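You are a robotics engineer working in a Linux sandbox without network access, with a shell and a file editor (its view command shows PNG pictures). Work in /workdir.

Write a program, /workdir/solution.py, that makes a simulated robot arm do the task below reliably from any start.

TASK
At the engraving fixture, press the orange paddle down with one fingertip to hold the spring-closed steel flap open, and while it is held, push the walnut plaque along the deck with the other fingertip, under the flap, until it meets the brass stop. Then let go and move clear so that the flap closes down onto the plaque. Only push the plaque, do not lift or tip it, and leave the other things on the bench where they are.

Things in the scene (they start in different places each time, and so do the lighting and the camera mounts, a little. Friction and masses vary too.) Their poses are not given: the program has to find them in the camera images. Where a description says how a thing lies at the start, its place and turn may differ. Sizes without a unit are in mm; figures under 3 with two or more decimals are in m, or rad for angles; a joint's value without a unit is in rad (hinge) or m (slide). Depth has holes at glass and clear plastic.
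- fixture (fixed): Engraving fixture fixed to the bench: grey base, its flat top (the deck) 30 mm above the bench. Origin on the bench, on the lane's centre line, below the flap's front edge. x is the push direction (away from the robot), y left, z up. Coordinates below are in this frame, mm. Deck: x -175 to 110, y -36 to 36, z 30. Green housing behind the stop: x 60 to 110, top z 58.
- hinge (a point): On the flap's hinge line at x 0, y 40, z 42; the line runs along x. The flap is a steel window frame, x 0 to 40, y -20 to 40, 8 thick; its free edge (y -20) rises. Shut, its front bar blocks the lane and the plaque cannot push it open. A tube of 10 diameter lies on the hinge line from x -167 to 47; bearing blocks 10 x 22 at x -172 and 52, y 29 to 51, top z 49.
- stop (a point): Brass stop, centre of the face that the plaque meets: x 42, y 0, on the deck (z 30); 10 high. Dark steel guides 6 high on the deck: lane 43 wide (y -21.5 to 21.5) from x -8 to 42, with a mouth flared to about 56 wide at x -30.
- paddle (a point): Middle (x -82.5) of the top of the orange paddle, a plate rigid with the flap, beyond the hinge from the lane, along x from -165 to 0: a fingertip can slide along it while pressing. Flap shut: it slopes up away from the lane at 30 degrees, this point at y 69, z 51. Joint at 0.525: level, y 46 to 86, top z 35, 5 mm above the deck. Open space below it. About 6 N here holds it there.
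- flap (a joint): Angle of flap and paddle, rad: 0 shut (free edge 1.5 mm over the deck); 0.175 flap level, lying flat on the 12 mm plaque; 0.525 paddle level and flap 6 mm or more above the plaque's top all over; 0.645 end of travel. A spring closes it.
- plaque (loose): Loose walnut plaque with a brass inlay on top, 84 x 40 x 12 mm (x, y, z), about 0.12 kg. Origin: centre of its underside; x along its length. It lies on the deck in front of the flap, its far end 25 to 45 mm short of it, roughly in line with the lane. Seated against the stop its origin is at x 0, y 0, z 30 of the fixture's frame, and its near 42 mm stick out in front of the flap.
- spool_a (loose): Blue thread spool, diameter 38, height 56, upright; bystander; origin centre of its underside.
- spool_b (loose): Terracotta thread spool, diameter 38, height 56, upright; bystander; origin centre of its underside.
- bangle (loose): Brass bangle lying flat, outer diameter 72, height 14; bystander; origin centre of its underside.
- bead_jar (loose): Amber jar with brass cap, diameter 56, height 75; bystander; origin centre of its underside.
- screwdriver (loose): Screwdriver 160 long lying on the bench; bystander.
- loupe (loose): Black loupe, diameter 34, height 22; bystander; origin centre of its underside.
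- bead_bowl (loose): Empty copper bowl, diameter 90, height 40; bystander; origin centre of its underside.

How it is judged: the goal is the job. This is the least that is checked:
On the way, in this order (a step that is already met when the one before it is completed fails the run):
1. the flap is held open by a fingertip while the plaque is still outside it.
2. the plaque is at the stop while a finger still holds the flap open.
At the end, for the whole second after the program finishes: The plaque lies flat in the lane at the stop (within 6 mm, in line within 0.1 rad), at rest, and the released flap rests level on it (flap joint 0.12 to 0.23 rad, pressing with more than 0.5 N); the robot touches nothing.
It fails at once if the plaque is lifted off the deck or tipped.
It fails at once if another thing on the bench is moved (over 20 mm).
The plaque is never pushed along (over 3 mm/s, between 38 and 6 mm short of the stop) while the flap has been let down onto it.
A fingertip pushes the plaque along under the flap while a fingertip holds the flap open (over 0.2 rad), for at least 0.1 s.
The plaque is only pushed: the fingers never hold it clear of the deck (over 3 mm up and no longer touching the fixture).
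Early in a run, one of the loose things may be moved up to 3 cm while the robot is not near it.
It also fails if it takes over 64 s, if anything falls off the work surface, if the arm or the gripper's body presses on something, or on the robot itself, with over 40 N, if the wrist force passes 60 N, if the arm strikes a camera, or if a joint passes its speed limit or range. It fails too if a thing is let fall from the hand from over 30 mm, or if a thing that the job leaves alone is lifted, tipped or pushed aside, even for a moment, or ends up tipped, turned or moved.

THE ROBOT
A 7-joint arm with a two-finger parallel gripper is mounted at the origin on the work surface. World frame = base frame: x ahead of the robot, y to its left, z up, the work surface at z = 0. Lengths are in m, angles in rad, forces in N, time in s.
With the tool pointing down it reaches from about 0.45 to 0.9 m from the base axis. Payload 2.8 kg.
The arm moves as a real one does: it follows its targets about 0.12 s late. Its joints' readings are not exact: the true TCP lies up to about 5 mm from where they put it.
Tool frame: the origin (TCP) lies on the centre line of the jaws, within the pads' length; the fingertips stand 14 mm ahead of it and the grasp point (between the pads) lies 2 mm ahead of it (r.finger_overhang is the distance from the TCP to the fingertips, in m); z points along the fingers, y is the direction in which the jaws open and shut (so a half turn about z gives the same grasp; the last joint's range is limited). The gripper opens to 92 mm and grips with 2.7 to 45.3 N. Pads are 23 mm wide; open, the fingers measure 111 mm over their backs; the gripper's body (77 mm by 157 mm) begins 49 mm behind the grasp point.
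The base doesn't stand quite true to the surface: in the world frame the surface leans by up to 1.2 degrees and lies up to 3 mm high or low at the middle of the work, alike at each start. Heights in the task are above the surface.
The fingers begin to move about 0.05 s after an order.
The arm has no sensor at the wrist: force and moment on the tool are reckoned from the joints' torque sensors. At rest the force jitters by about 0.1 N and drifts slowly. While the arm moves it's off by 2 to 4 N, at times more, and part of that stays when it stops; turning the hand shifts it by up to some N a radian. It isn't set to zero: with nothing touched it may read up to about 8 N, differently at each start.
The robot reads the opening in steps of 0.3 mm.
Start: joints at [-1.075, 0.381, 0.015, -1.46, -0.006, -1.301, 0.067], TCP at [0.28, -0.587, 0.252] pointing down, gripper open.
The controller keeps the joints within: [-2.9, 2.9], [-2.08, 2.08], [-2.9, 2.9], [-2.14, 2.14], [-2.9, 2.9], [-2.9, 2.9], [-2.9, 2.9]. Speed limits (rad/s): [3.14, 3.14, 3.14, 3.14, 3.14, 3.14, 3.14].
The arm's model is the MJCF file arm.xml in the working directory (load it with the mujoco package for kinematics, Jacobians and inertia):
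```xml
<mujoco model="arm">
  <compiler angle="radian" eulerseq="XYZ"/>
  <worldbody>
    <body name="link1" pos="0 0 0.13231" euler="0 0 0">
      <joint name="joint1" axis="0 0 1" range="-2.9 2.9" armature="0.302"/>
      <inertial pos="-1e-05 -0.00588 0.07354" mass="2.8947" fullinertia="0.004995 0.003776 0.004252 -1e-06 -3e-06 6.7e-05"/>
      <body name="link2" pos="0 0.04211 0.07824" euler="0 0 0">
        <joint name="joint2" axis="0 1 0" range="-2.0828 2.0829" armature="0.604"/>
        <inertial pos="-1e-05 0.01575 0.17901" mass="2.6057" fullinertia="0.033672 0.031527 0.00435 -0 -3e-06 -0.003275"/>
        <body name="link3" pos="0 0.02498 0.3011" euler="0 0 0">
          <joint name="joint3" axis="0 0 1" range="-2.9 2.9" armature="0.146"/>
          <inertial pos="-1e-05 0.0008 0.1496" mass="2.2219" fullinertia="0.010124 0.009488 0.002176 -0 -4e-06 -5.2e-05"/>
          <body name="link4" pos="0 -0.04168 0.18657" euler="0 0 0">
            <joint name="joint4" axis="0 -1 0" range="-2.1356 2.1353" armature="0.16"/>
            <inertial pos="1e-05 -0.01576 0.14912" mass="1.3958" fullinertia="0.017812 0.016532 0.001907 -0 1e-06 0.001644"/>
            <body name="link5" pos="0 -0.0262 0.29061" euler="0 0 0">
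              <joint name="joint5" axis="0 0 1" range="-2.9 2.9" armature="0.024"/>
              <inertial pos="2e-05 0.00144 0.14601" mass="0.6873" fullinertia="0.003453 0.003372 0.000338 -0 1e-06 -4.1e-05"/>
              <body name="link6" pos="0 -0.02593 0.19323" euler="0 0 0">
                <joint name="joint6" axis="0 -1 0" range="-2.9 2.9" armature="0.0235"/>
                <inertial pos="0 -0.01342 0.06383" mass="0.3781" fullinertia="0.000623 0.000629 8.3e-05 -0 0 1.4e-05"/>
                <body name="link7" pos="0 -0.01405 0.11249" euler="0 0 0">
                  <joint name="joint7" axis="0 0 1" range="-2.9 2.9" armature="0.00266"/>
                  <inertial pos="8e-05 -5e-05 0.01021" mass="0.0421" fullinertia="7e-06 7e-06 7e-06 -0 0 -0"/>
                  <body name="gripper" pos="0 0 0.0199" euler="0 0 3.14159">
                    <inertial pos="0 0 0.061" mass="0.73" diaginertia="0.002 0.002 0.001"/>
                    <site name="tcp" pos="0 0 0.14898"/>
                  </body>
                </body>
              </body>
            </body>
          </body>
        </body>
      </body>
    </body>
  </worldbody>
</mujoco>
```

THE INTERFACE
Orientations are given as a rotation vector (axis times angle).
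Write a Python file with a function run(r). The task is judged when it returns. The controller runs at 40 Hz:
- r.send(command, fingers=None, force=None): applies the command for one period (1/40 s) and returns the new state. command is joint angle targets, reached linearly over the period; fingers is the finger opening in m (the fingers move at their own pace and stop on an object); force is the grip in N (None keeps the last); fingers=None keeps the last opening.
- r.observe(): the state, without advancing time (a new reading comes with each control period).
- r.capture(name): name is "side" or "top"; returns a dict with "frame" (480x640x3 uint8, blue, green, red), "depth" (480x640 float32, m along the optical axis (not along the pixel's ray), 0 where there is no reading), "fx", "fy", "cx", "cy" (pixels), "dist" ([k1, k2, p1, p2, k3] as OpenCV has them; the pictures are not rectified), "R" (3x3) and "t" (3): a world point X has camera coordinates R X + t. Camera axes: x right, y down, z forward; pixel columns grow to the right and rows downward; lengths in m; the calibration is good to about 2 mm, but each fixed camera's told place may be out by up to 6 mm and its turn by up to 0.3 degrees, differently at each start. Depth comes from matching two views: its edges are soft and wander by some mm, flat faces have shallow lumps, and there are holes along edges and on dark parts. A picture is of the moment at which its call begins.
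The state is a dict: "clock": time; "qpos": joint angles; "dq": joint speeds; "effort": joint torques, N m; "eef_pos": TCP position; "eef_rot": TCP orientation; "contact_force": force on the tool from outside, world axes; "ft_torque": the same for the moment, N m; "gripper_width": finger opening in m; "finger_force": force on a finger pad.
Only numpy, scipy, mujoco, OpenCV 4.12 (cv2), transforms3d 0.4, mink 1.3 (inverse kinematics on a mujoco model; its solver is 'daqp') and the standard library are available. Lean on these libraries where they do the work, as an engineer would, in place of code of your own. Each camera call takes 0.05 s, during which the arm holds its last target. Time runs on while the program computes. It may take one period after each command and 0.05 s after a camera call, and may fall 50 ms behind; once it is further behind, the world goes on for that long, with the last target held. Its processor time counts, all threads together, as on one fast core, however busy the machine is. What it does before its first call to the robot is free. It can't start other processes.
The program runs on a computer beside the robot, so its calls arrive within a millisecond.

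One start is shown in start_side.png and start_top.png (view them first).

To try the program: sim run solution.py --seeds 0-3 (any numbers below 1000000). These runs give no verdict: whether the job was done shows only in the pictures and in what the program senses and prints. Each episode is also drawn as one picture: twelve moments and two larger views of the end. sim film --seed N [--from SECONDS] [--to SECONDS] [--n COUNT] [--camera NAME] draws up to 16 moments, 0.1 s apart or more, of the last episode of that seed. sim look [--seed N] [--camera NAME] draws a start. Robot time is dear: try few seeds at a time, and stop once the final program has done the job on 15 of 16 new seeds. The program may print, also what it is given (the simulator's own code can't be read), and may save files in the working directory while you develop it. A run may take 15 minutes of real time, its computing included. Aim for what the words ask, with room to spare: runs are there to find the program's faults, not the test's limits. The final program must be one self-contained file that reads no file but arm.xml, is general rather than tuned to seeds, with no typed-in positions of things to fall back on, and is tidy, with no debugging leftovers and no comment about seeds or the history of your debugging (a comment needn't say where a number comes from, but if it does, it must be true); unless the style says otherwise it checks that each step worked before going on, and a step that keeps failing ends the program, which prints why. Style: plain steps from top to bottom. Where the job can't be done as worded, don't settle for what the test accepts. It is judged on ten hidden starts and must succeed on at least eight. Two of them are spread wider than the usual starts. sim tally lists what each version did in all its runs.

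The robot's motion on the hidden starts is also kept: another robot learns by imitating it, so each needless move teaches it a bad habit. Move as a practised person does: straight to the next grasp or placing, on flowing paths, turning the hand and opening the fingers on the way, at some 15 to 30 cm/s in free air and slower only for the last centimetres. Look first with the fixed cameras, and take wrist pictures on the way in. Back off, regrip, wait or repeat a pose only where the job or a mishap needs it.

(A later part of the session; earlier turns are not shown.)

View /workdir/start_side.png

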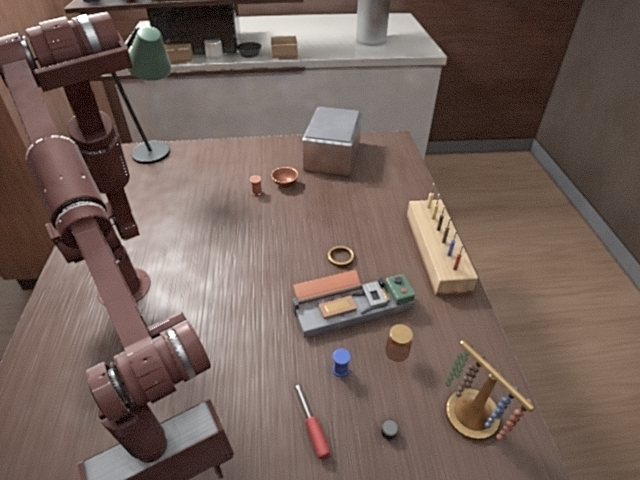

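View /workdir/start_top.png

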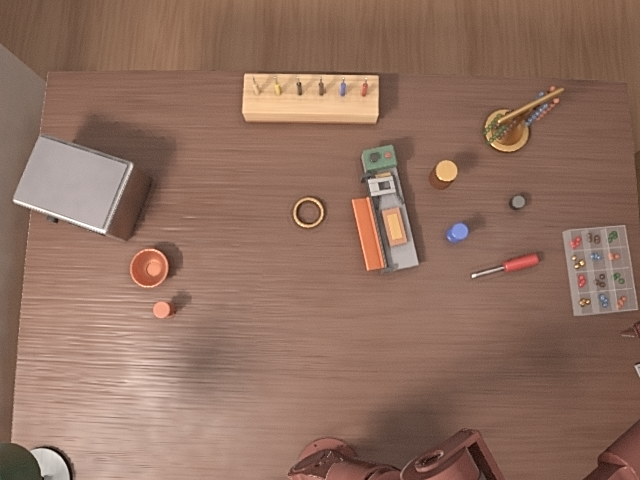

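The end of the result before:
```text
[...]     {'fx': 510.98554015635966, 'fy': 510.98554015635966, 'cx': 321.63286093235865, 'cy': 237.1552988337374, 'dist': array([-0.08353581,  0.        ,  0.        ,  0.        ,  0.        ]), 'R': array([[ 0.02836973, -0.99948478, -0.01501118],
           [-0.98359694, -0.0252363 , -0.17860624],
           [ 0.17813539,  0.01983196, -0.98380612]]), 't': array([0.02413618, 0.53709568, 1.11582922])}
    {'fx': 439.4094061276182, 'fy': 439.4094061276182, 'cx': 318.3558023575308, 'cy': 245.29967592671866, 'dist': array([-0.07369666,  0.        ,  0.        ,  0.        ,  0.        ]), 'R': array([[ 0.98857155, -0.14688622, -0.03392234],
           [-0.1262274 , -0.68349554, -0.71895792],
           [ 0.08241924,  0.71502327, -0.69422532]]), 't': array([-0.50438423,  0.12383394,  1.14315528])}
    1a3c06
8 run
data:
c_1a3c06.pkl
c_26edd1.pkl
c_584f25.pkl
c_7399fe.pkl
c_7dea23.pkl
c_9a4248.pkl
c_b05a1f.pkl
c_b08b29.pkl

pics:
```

```bash
cd /workdir; i=0; for h in b08b29 9a4248 b05a1f 7dea23 584f25 7399fe 26edd1 1a3c06; do mv data/c_$h.pkl data/s$i.pkl; i=$((i+1)); done
cat > v.py <<'E'
import pickle,cv2,numpy as np
D=[pickle.load(open(f'data/s{i}.pkl','rb')) for i in range(8)]
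cv2.imwrite('pics/all.png',np.vstack([np.hstack([d['top']['frame'][40:360,160:560] for d in D[k:k+4]]) for k in (0,4)]))
def crop(d,n,s=6,h=80):
    c=d[n];hsv=cv2.cvtColor(c['frame'],cv2.COLOR_BGR2HSV)
    m=cv2.inRange(hsv,(50,60,50),(90,255,255)); m[:, :250]=0
    k,l,st,ce=cv2.connectedComponentsWithStats(m); j=1+np.argmax(st[1:,4]); u,v=ce[j].astype(int)
    if n=='top': v+=55
    else: u-=45;v+=10
    f=c['frame'][v-h:v+h,u-h:u+h]; dd=c['depth']
    vv,uu=np.mgrid[:480,:640]
    p=cv2.undistortPoints(np.stack([uu,vv],-1).reshape(-1,1,2).astype(float),np.array([[c['fx'],0,c['cx']],[0,c['fy'],c['cy']],[0,0,1]]),c['dist']).reshape(480,640,2)
    X=(np.dstack([p*dd[...,None],dd])-c['t'])@c['R']
    z=cv2.applyColorMap(np.clip((X[...,2]+.01)/.08*255,0,255).astype(np.uint8),cv2.COLORMAP_TURBO); z[dd==0]=0
    return np.hstack([cv2.resize(f,None,fx=s,fy=s,interpolation=cv2.INTER_CUBIC),cv2.resize(z[v-h:v+h,u-h:u+h],None,fx=s,fy=s,interpolation=0)])
cv2.imwrite('pics/c0.png',np.vstack([crop(D[0],'top',5),crop(D[0],'side',5)]))
E
python3 v.py
```

View /workdir/pics/all.png

View /workdir/pics/c0.png

```text
Traceback (most recent call last):
  File "/workdir/v.py", line 16, in <module>
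    cv2.imwrite('pics/c0.png',np.vstack([crop(D[0],'top',5),crop(D[0],'side',5)]))
                              ~~~~~~~~~^^^^^^^^^^^^^^^^^^^^^^^^^^^^^^^^^^^^^^^^^^
ValueError: all the input array dimensions except for the concatenation axis must match exactly, but along dimension 1, the array at index 0 has size 1130 and the array at index 1 has size 1600
```

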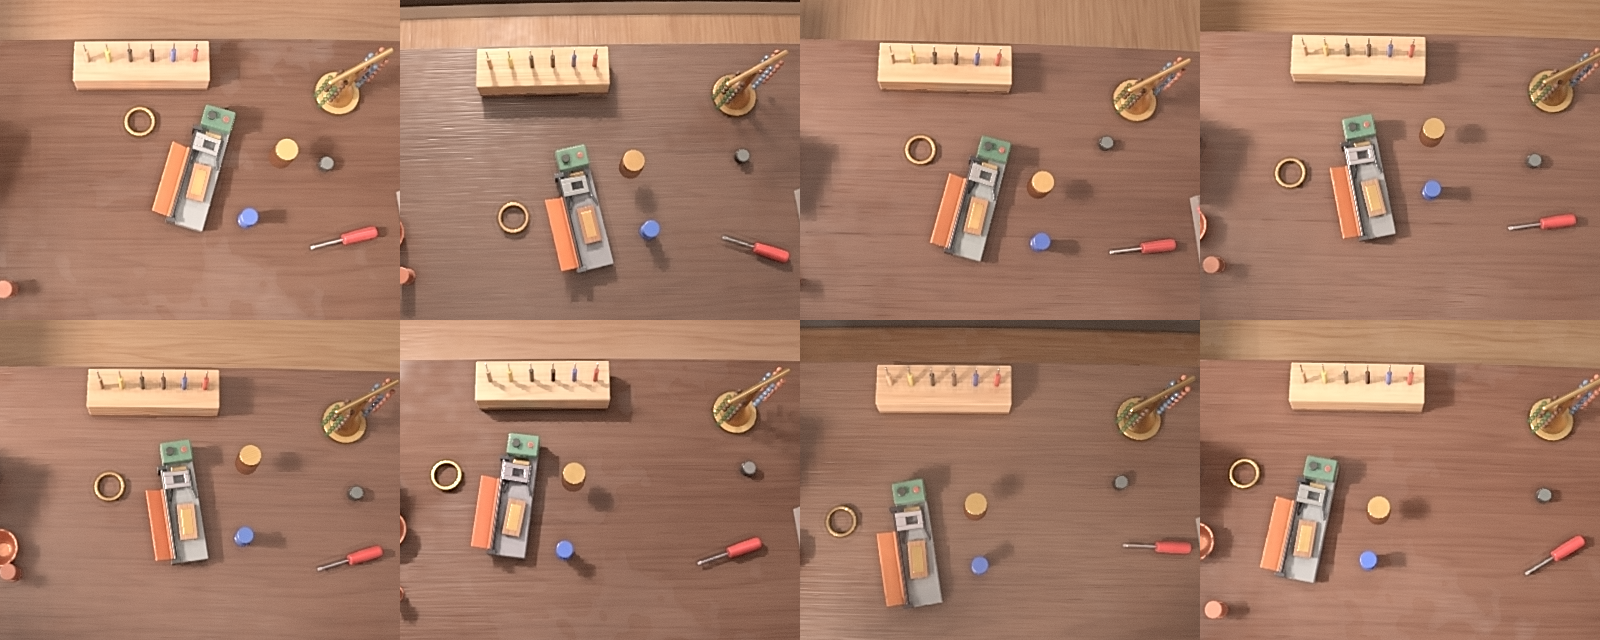

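```text
The path /workdir/pics/c0.png does not exist. Please provide a valid path.
```

```bash
cd /workdir; sed -i 's/m\[:, :250\]=0/m[:, :200]=0; m[:,470:]=0; m[:100]=0/' v.py; python3 v.py
```

View /workdir/pics/c0.png

```text
Traceback (most recent call last):
  File "/workdir/v.py", line 16, in <module>
    cv2.imwrite('pics/c0.png',np.vstack([crop(D[0],'top',5),crop(D[0],'side',5)]))
                                         ~~~~^^^^^^^^^^^^^^
  File "/workdir/v.py", line 7, in crop
    k,l,st,ce=cv2.connectedComponentsWithStats(m); j=1+np.argmax(st[1:,4]); u,v=ce[j].astype(int)
                                                       ~~~~~~~~~^^^^^^^^^^
ValueError: attempt to get argmax of an empty sequence
```

```text
The path /workdir/pics/c0.png does not exist. Please provide a valid path.
```

```bash
cd /workdir; sed -i 's/(50,60,50),(90,255,255)/(35,30,40),(95,255,255)/' v.py; python3 v.py
```

View /workdir/pics/c0.png

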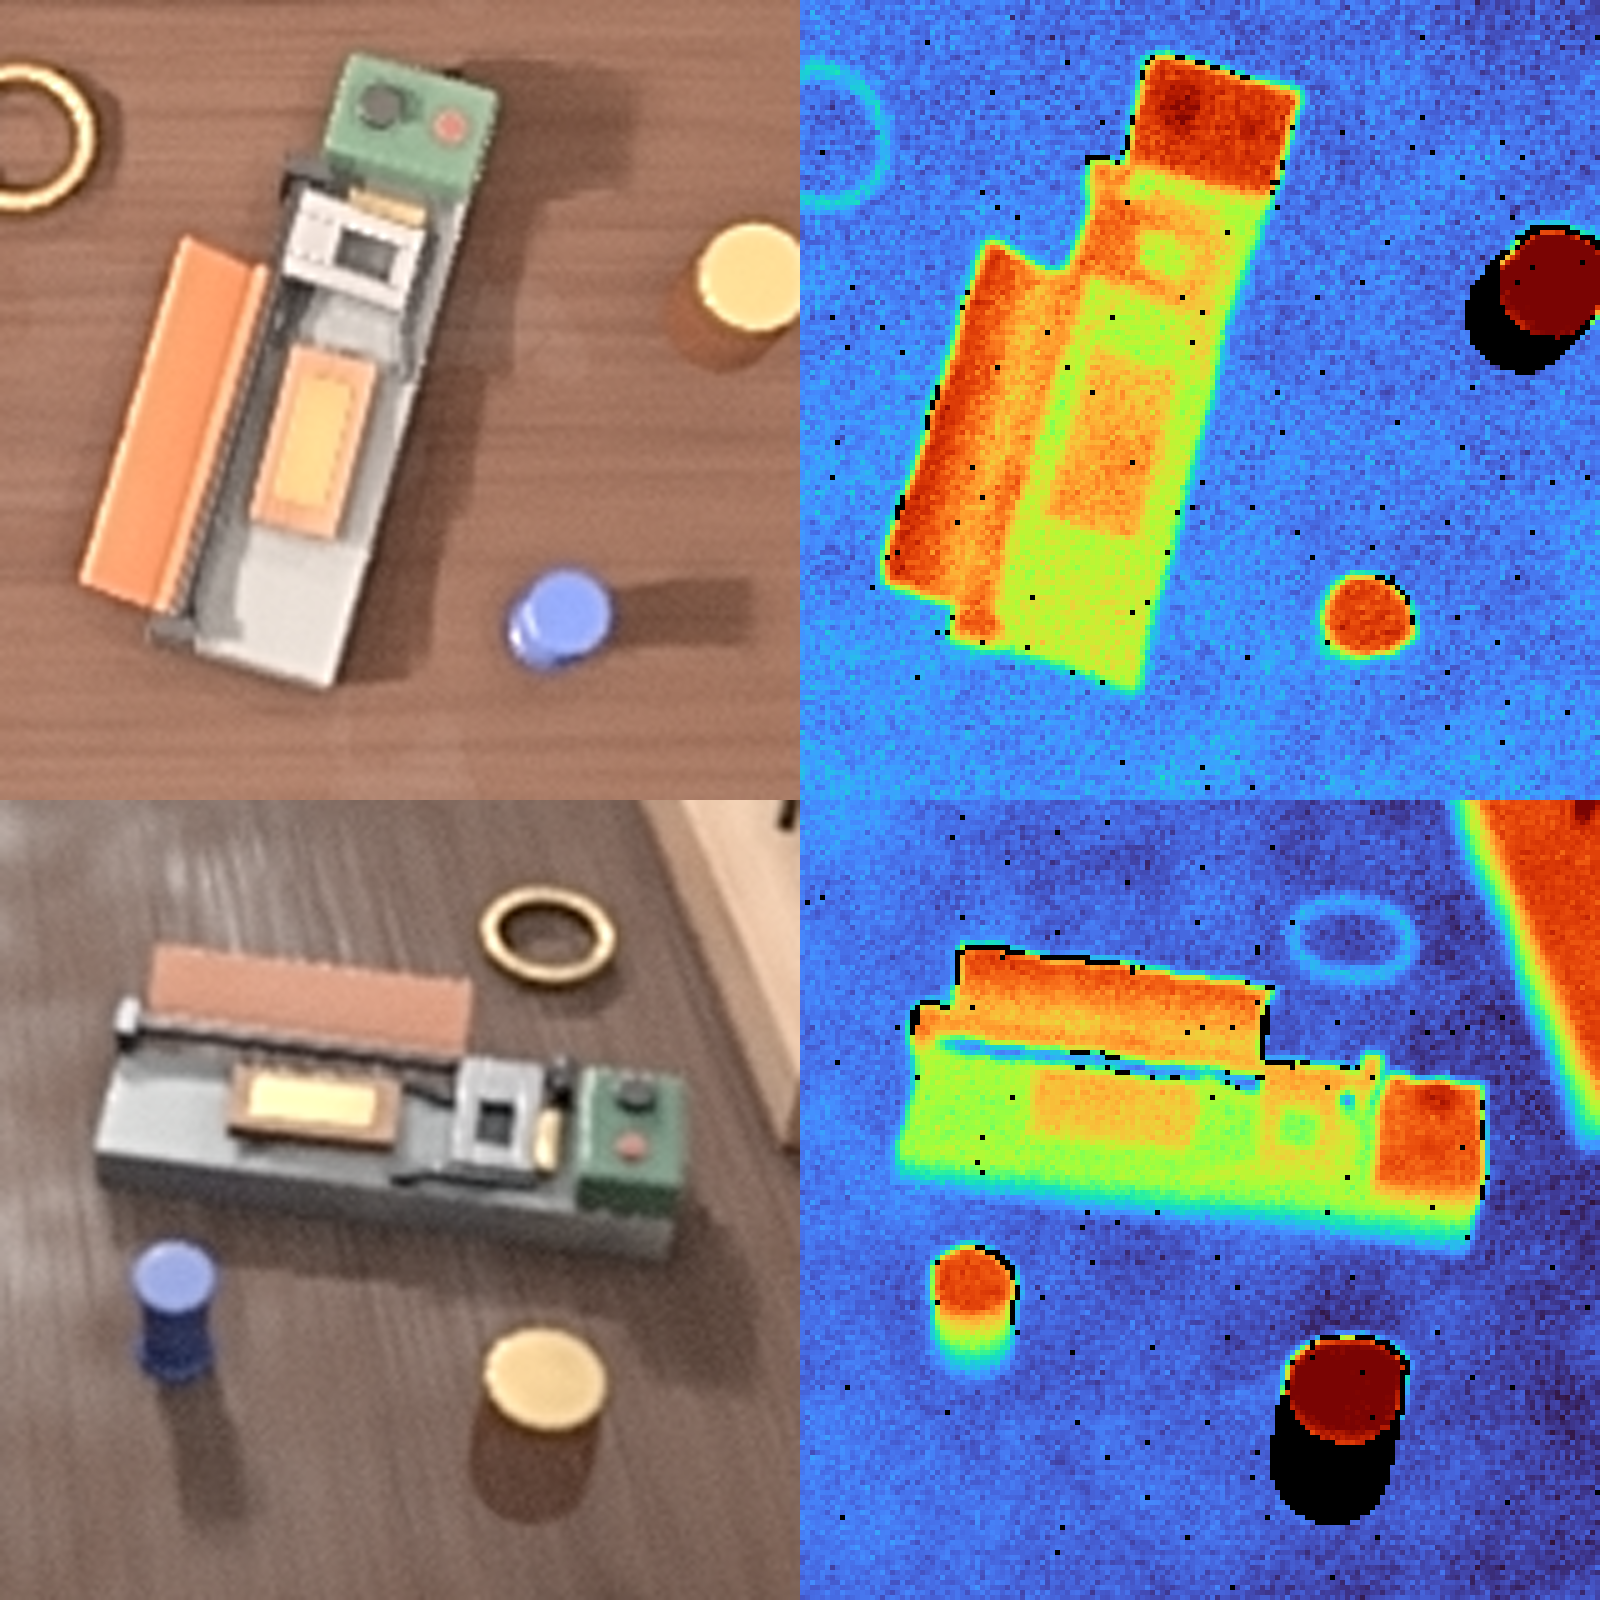

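```bash
cd /workdir; cat > p0.py <<'E'
import pickle,cv2,numpy as np,time
from scipy.optimize import least_squares
from scipy.ndimage import map_coordinates
from scipy.spatial.transform import Rotation as Rot
def cloud(c):
    vv,uu=np.mgrid[:480,:640]
    K=np.array([[c['fx'],0,c['cx']],[0,c['fy'],c['cy']],[0,0,1]])
    p=cv2.undistortPoints(np.stack([uu,vv],-1).reshape(-1,1,2).astype(float),K,c['dist']).reshape(480,640,2)
    dd=c['depth']
    X=(np.dstack([p*dd[...,None],dd])-c['t'])@c['R']; X[dd==0]=np.nan
    return X
def plane(X,box=(.35,.85,-.3,.3)):
    P=X.reshape(-1,3); P=P[(P[:,0]>box[0])&(P[:,0]<box[1])&(P[:,1]>box[2])&(P[:,1]<box[3])&(abs(P[:,2])<.025)]
    A=np.c_[P[:,0]-.6,P[:,1],np.ones(len(P))];k=np.ones(len(P),bool)
    for t in (.01,.006,.004,.004):
        w=np.linalg.lstsq(A[k],P[k,2],rcond=None)[0];k=abs(A@w-P[:,2])<t
    return w,(A@w-P[:,2])[k].std()
def proj(c,P):
    K=np.array([[c['fx'],0,c['cx']],[0,c['fy'],c['cy']],[0,0,1]])
    Q=P.reshape(-1,3)@c['R'].T+c['t'];q=Q[:,:2]/Q[:,2:];q=q*(1+c['dist'][0]*(q**2).sum(1,keepdims=True))
    return (q*[c['fx'],c['fy']]+[c['cx'],c['cy']]).reshape(P.shape[:-1]+(2,))
if __name__=='__main__':
  for i in range(8):
    d=pickle.load(open(f'data/s{i}.pkl','rb'))
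    for n in('top','side'):
        X=cloud(d[n]);w,s=plane(X)
        hsv=cv2.cvtColor(d[n]['frame'],cv2.COLOR_BGR2HSV);h=X[...,2]-(w[0]*(X[...,0]-.6)+w[1]*X[...,1]+w[2])
        m=(hsv[...,0]>35)&(hsv[...,0]<95)&(hsv[...,1]>30)&(abs(h-.058)<.006)&(abs(X[...,1])<.25)&(X[...,0]<.9)
        print(i,n,np.round(w*1000,1),round(s*1000,2),m.sum(),np.round(X[m].mean(0)*1000,1),round(h[m].mean()*1000,1),np.round(-d[n]['R'].T@d[n]['t'],3))
    print('  frame-frame',np.nanstd((cloud(d['top'])-cloud(d['top2']))[150:300,200:400,2]))
E
python3 p0.py; sim look --seed 0 --camera x
```

```text
0 top [-11.2   4.2   3.3] 1.94 460 [ 719.1 -116.5   58.9] 57.4 [0.348 0.014 1.189]
0 side [-16.4   3.4  -0.8] 1.75 239 [ 714.3 -127.8   53.9] 57.1 [ 0.438 -0.803  0.846]
  frame-frame 0.0035342293912372915
1 top [-14.8   6.5  -0.3] 1.96 421 [621.8   1.8  56.8] 57.4 [0.33  0.024 1.211]
1 side [-12.4   0.6  -1.4] 1.77 247 [629.7 -20.3  55.9] 57.7 [ 0.437 -0.789  0.861]
  frame-frame 0.003631573327327632
2 top [-9.9  2.4  4. ] 1.95 379 [651.7 -57.5  60.6] 57.2 [0.341 0.041 1.218]
2 side [-7.7  2.2  3.6] 1.77 90 [659.8 -73.9  60.3] 57.3 [ 0.434 -0.785  0.883]
  frame-frame 0.0035707918715858103
3 top [-12.7  -0.7   5.1] 1.97 429 [680.7  49.6  62.3] 58.2 [0.355 0.025 1.217]
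3 side [-10.5  -3.7  -3.2] 1.72 72 [681.7  38.8  52.8] 57.0 [ 0.417 -0.779  0.847]
  frame-frame 0.0036856133679319214
4 top [-11.9   4.8  -1.9] 1.97 386 [694.8   4.2  55. ] 58.0 [0.333 0.012 1.212]
4 side [-16.    3.    0.4] 1.76 41 [695.5 -27.3  55.7] 56.9 [ 0.452 -0.817  0.875]
  frame-frame 0.0036133058070733468
5 top [-12.8   3.4  -1.7] 1.96 417 [696.5 103.5  55.8] 58.4 [0.342 0.036 1.201]
5 side [-10.8   3.3   4.9] 1.76 50 [687.9  89.2  61.3] 57.1 [ 0.419 -0.791  0.865]
  frame-frame 0.003630887444691021
6 top [-11.8   0.8  -0. ] 1.95 444 [597.9 134.6  58.8] 58.7 [0.368 0.01  1.203]
6 side [-8.5  1.5  3.8] 1.75 165 [604.6 130.4  60.9] 57.0 [ 0.438 -0.801  0.859]
  frame-frame 0.0035820790110374645
7 top [-7.5  2.7 -0.2] 1.95 434 [644.6 136.9  57.3] 57.4 [0.329 0.016 1.194]
7 side [-12.3   2.1   2.1] 1.75 25 [640.7 112.6  57.3] 55.5 [ 0.42  -0.807  0.866]
  frame-frame 0.003613336632169324
refused: cameras: side, top
```

```bash
cd /workdir; cat > ex1.py <<'E'
import pickle,cv2,numpy as np,mujoco,mink,hashlib
from scipy.spatial.transform import Rotation as Rot
E
sed -n '/^def cloud/,/^if __name__/p' p0.py | head -n -1 >> ex1.py
cat >> ex1.py <<'E'
model=mujoco.MjModel.from_xml_path('arm.xml')
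def run(r):
    cfg=mink.Configuration(model); q=r.observe()['qpos'].copy(); cfg.update(q)
    task=mink.FrameTask('tcp','site',1.,.3); post=mink.PostureTask(model,[1e-3,1e-3,2e-2,1e-3,1e-3,1e-3,1e-3]); post.set_target(q)
    out={'top':r.capture('top'),'side':r.capture('side'),'log':[]}
    c=out['top'];X=cloud(c);w,_=plane(X);h=X[...,2]-(w[0]*(X[...,0]-.6)+w[1]*X[...,1]+w[2])
    hsv=cv2.cvtColor(c['frame'],cv2.COLOR_BGR2HSV)
    def big(m):
        k,l,st,ce=cv2.connectedComponentsWithStats(m.astype(np.uint8));return X[l==1+np.argmax(st[1:,4])]
    roi=(abs(X[...,1])<.28)&(X[...,0]<.82)&(X[...,0]>.35)
    g=big((hsv[...,0]>35)&(hsv[...,0]<95)&(hsv[...,1]>30)&(abs(h-.058)<.008)&roi).mean(0)
    o=big((hsv[...,0]<18)&(hsv[...,1]>110)&(abs(h-.05)<.018)&roi)
    v=np.linalg.svd(o[:,:2]-o[:,:2].mean(0),full_matrices=False)[2][0];v*=np.sign(v[0]);yaw=np.arctan2(v[1],v[0])
    F=Rot.from_euler('z',yaw);O=g-F.apply([.085,0,.058]);print(O,yaw,F.inv().apply(o.mean(0)-O))
    out['O']=O;out['yaw']=yaw
    def go(p,R,T,wd=None):
        t0=cfg.get_transform_frame_to_world('tcp','site');p0=t0.translation();R0=Rot.from_matrix(t0.rotation().as_matrix());d=(R*R0.inv()).as_rotvec()
        n=int(T*40)
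        for i in range(1,n+1):
            s=i/n;s=s**3*(10-15*s+6*s*s)
            task.set_target(mink.SE3.from_rotation_and_translation(mink.SO3.from_matrix((Rot.from_rotvec(d*s)*R0).as_matrix()),p0+(p-p0)*s))
            for _ in range(2): cfg.integrate_inplace(mink.solve_ik(cfg,[task,post],1.,'daqp',1e-8),1.)
            st=r.send(cfg.q,fingers=wd);out['log'].append((cfg.q.copy(),st))
    R=F*Rot.from_euler('x',np.pi)
    W=lambda *p:O+F.apply(p)
    def snap(n):
        for _ in range(12): st=r.send(cfg.q);out['log'].append((cfg.q.copy(),st))
        out[n]=(r.capture('top'),r.capture('side'),r.observe());print(n,np.round(cfg.q,2),st['eef_pos']-cfg.get_transform_frame_to_world('tcp','site').translation(),st['gripper_width'])
    go(W(-.15,.033,.18),R,3,.06);snap('a')
    go(W(-.15,.033,.09),R,1);snap('b')
    go(W(-.15,.033,.12),R*Rot.from_euler('z',np.pi/2),2);snap('c')
    n=hashlib.md5(c['frame'].tobytes()).hexdigest()[:6];print(n)
    pickle.dump(out,open(f'data/e_{n}.pkl','wb'))
E
sim run ex1.py --seeds 0,6; ls pics
```

```text
seed 0: ran (8.6 s)
  peaks (forces smoothed over 0.04 s; joint_speed as a share of its limit): {'wrist_N': 0.5, 'joint_speed': 0.47}
  printed:
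    [ 0.63814727 -0.09157323  0.00074443] -0.29143581987501116 [-0.07924209  0.06539603  0.05073368]
    a [ 0.03  0.16  0.02 -1.91 -0.   -1.08  0.34] [-3.90010988e-05 -2.61395304e-05 -3.59148643e-05] 0.059988999999999994
    b [ 0.03  0.27  0.02 -2.   -0.01 -0.88  0.34] [2.40567400e-04 3.08231847e-05 2.39624464e-04] 0.059988999999999994
    c [ 0.03  0.23  0.02 -1.97 -0.01 -0.94  1.91] [-0.00042383 -0.00012421 -0.00044784] 0.059988999999999994
    b08b29
seed 6: ran (8.6 s)
  peaks (forces smoothed over 0.04 s; joint_speed as a share of its limit): {'wrist_N': 2.3, 'joint_speed': 1.03}
  printed:
    [0.51356798 0.12114733 0.00055997] 0.16434728650310837 [-0.07842286  0.0633987   0.04884583]
    a [ 0.64 -0.06 -0.18 -2.14 -0.01 -1.07  0.3 ] [0.00270945 0.00110404 0.00262403] 0.059988999999999994
    b [ 1.16  0.24 -0.75 -2.14  0.22 -0.86  0.11] [0.00307151 0.00205667 0.00199451] 0.059988999999999994
    c [ 1.03  0.11 -0.59 -2.14  0.08 -0.93  1.8 ] [0.00280691 0.00185522 0.00209481] 0.059988999999999994
    26edd1
seed 0 drawn, picture: /workdir/pics/film_10_0.png
seed 6 drawn, picture: /workdir/pics/film_10_6.png
2 run
all.png
c0.png
film_10_0.png
film_10_6.png
```

```bash
cd /workdir; cat > v2.py <<'E'
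import pickle,cv2,numpy as np,sys
from p0 import *
rows=[]
for f in ('b08b29','26edd1'):
    d=pickle.load(open(f'data/e_{f}.pkl','rb'));row=[];row2=[]
    for n in 'abc':
        top,c,s=d[n];u,v=proj(c,s['eef_pos']+[0,0,.02]).astype(int);h=55
        im=cv2.resize(c['frame'][v-h:v+h,u-h:u+h],None,fx=5,fy=5,interpolation=cv2.INTER_CUBIC)
        R=Rot.from_rotvec(s['eef_rot'])
        for y in(-.03,.03):
            p=(proj(c,s['eef_pos']+R.apply([0,y,.014]))-[u-h,v-h]+.5)*5;cv2.circle(im,tuple(p.astype(int)),3,(0,255,0),-1)
        row.append(im)
        z=cv2.applyColorMap(np.clip((cloud(c)[...,2]+.01)/.3*255,0,255).astype(np.uint8),cv2.COLORMAP_TURBO);z[c['depth']==0]=0
        row2.append(cv2.resize(z[v-h:v+h,u-h:u+h],None,fx=5,fy=5,interpolation=0))
    rows.append(np.hstack(row))
    if f=='b08b29':rows.append(np.hstack(row2))
cv2.imwrite('pics/h.png',np.vstack(rows))
E
python3 v2.py 2>/dev/null
```

View /workdir/pics/h.png

View /workdir/pics/film_10_0.png

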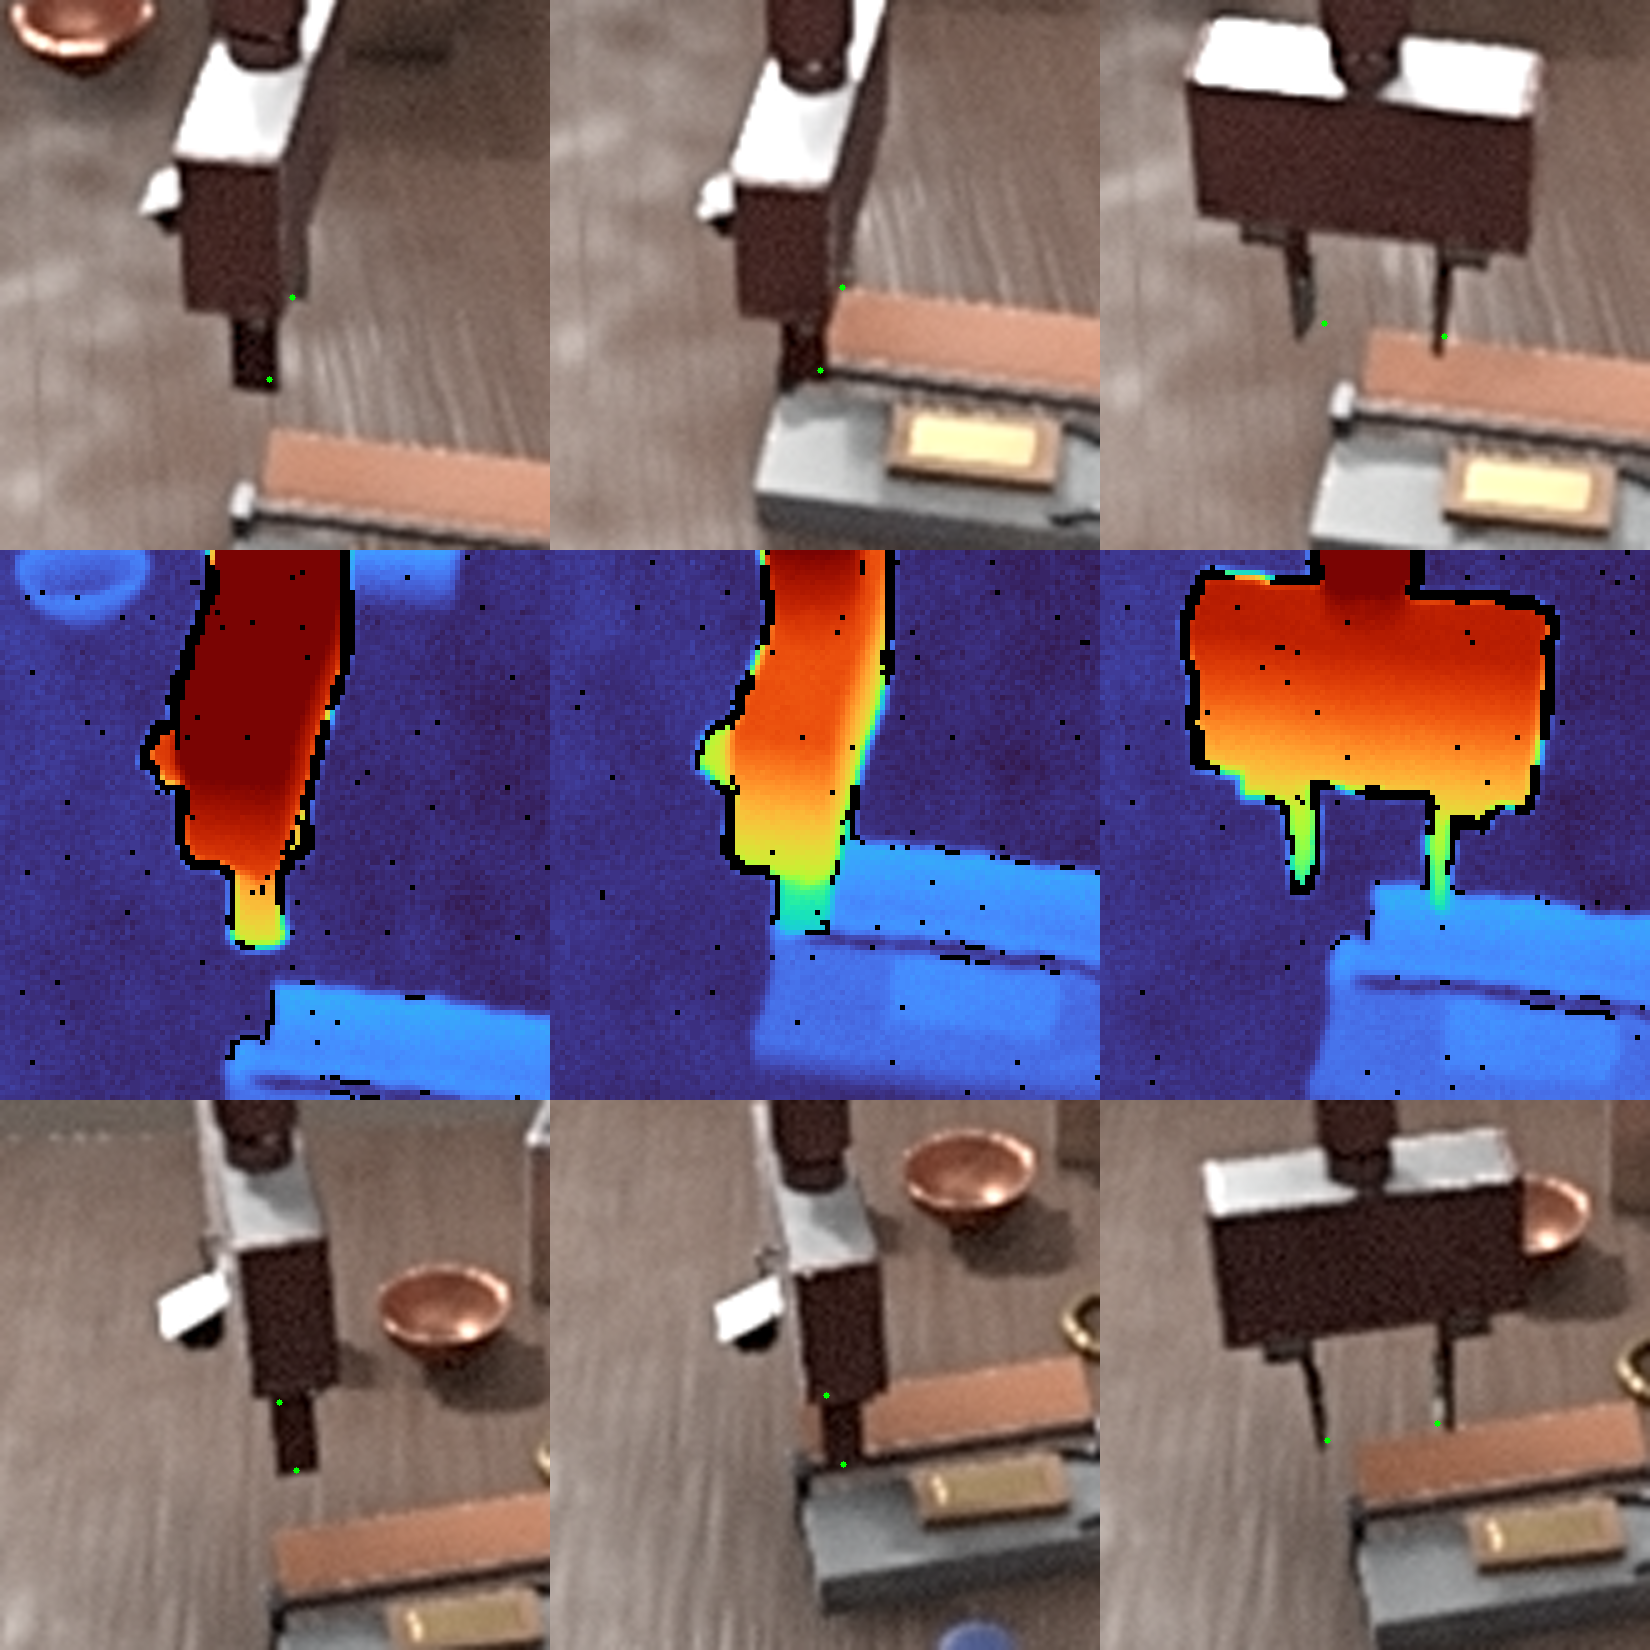

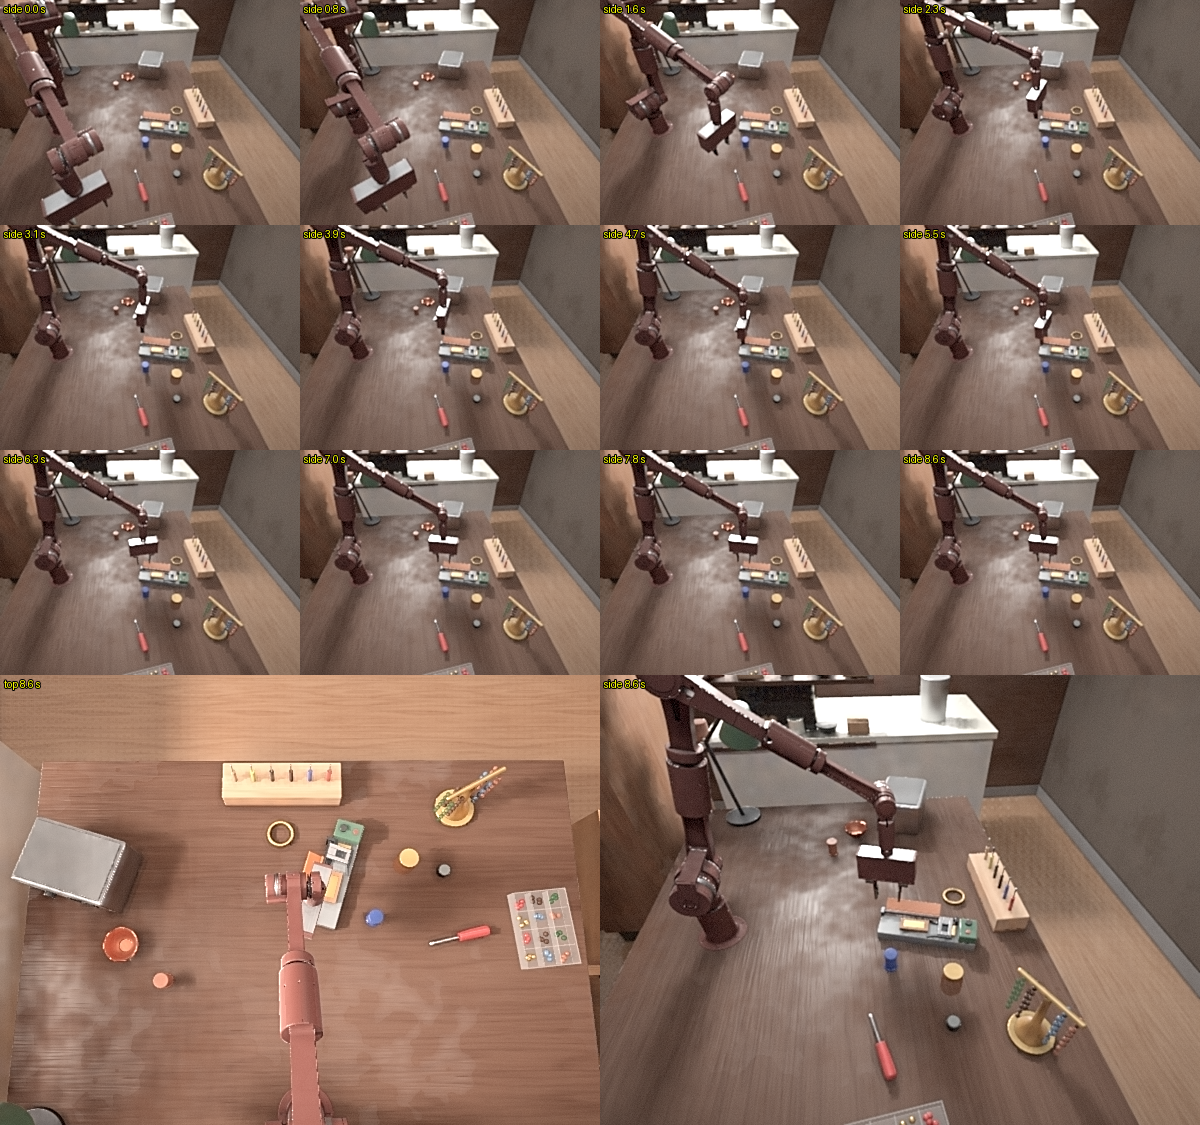

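```bash
cd /workdir; cat > v3.py <<'E'
import pickle,cv2,numpy as np,sys
from p0 import *
rows=[]
for f in ('b08b29','26edd1'):
    d=pickle.load(open(f'data/e_{f}.pkl','rb'))
    ims=[np.full((560,560,3),255,np.uint8) for _ in range(3)]
    for im in ims:
        for k in range(-14,15):
            cv2.line(im,(280+k*30,0),(280+k*30,559),(225,)*3 if k else (120,)*3);cv2.line(im,(0,490+k*30),(559,490+k*30),(225,)*3 if k else (120,)*3)
    for n,col in zip('abc',((255,0,0),(0,160,0),(0,0,255))):
        top,c,s=d[n];R=Rot.from_rotvec(s['eef_rot'])
        X=cloud(c).reshape(-1,3);X=X[X[:,2]>.068];P=R.inv().apply(X-s['eef_pos'])*1000
        P=P[(abs(P[:,0])<90)&(abs(P[:,1])<95)&(P[:,2]>-160)&(P[:,2]<25)]
        for p in P:
            cv2.circle(ims[0],(int(280+3*p[0]),int(490+3*p[2])),1,col,-1)
            cv2.circle(ims[1],(int(280+3*p[1]),int(490+3*p[2])),1,col,-1)
            cv2.circle(ims[2],(int(280+3*p[0]),int(280+3*p[1])),1,col,-1)
    rows.append(np.hstack(ims))
cv2.imwrite('pics/h.png',np.vstack(rows))
E
python3 v3.py
```

View /workdir/pics/h.png

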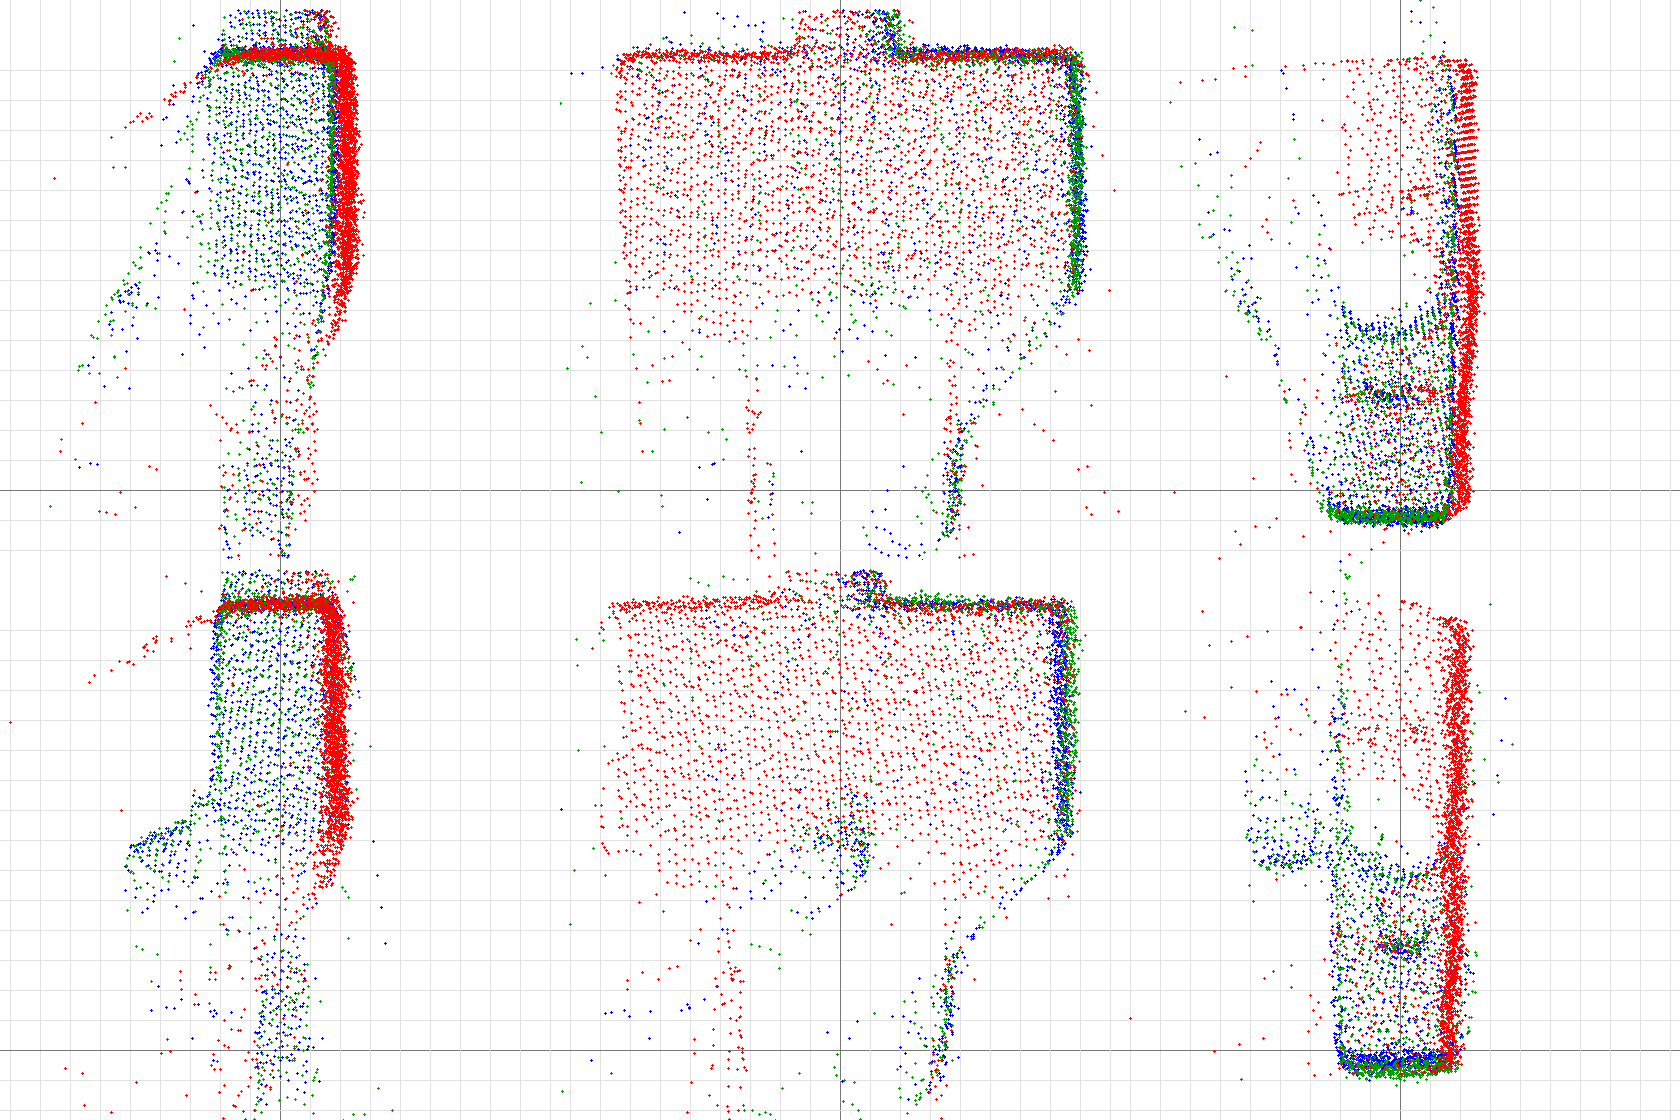

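```bash
cd /workdir; python3 -c "
import mujoco,mink;print(mujoco.__version__);print(mujoco.mj_multiRay.__doc__); import inspect;print(inspect.signature(mink.solve_ik))"
cat > v4.py <<'E'
import pickle,cv2,numpy as np,sys
from p0 import *
rows=[]
for f in ('b08b29','26edd1'):
    d=pickle.load(open(f'data/e_{f}.pkl','rb'));O=d['O'];F=Rot.from_euler('z',d['yaw']);row=[]
    xx,yy=np.meshgrid(np.arange(-200,130,.25)/1000,np.arange(100,-50,-.25)/1000)
    P=np.dstack([xx,yy,xx*0+.045]);uv=proj(d['top'],O+F.apply(P.reshape(-1,3))).reshape(*xx.shape,2).astype('f')
    im=cv2.remap(d['top']['frame'],uv[...,0],uv[...,1],cv2.INTER_CUBIC)
    for k in range(0,1320,40): im[::4,k]=0
    for k in range(0,600,40): im[k,::4]=0
    im[400]=255;im[:,800]=255
    rows.append(im)
cv2.imwrite('pics/h.png',np.vstack(rows))
E
python3 v4.py
```

View /workdir/pics/h.png

```text
3.10.0
mj_multiRay(m: mujoco._structs.MjModel, d: mujoco._structs.MjData, pnt: typing.Annotated[numpy.typing.NDArray[numpy.float64], "[3, 1]"], vec: typing.Annotated[numpy.typing.NDArray[numpy.float64], "[m, 1]"], geomgroup: typing.Annotated[numpy.typing.NDArray[numpy.uint8], "[6, 1]"] | None, flg_static: bool, bodyexclude: typing.SupportsInt | typing.SupportsIndex, geomid: typing.Annotated[numpy.typing.NDArray[numpy.int32], "[m, 1]", "flags.writeable"], dist: typing.Annotated[numpy.typing.NDArray[numpy.float64], "[m, 1]", "flags.writeable"], normal: typing.Annotated[numpy.typing.NDArray[numpy.float64], "[m, 1]", "flags.writeable"] | None, nray: typing.SupportsInt | typing.SupportsIndex, cutoff: typing.SupportsFloat | typing.SupportsIndex) -> None

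Intersect multiple rays emanating from a single point, compute normals if given. Similar semantics to mj_ray, but vec, normal and dist are arrays. Geoms further than cutoff are ignored.

(configuration: mink.configuration.Configuration, tasks: Sequence[mink.tasks.task.BaseTask], dt: float, solver: str, damping: float = 1e-12, safety_break: bool = False, limits: Optional[Sequence[mink.limits.limit.Limit]] = None, constraints: Optional[Sequence[mink.tasks.task.Task]] = None, **kwargs) -> numpy.ndarray
```

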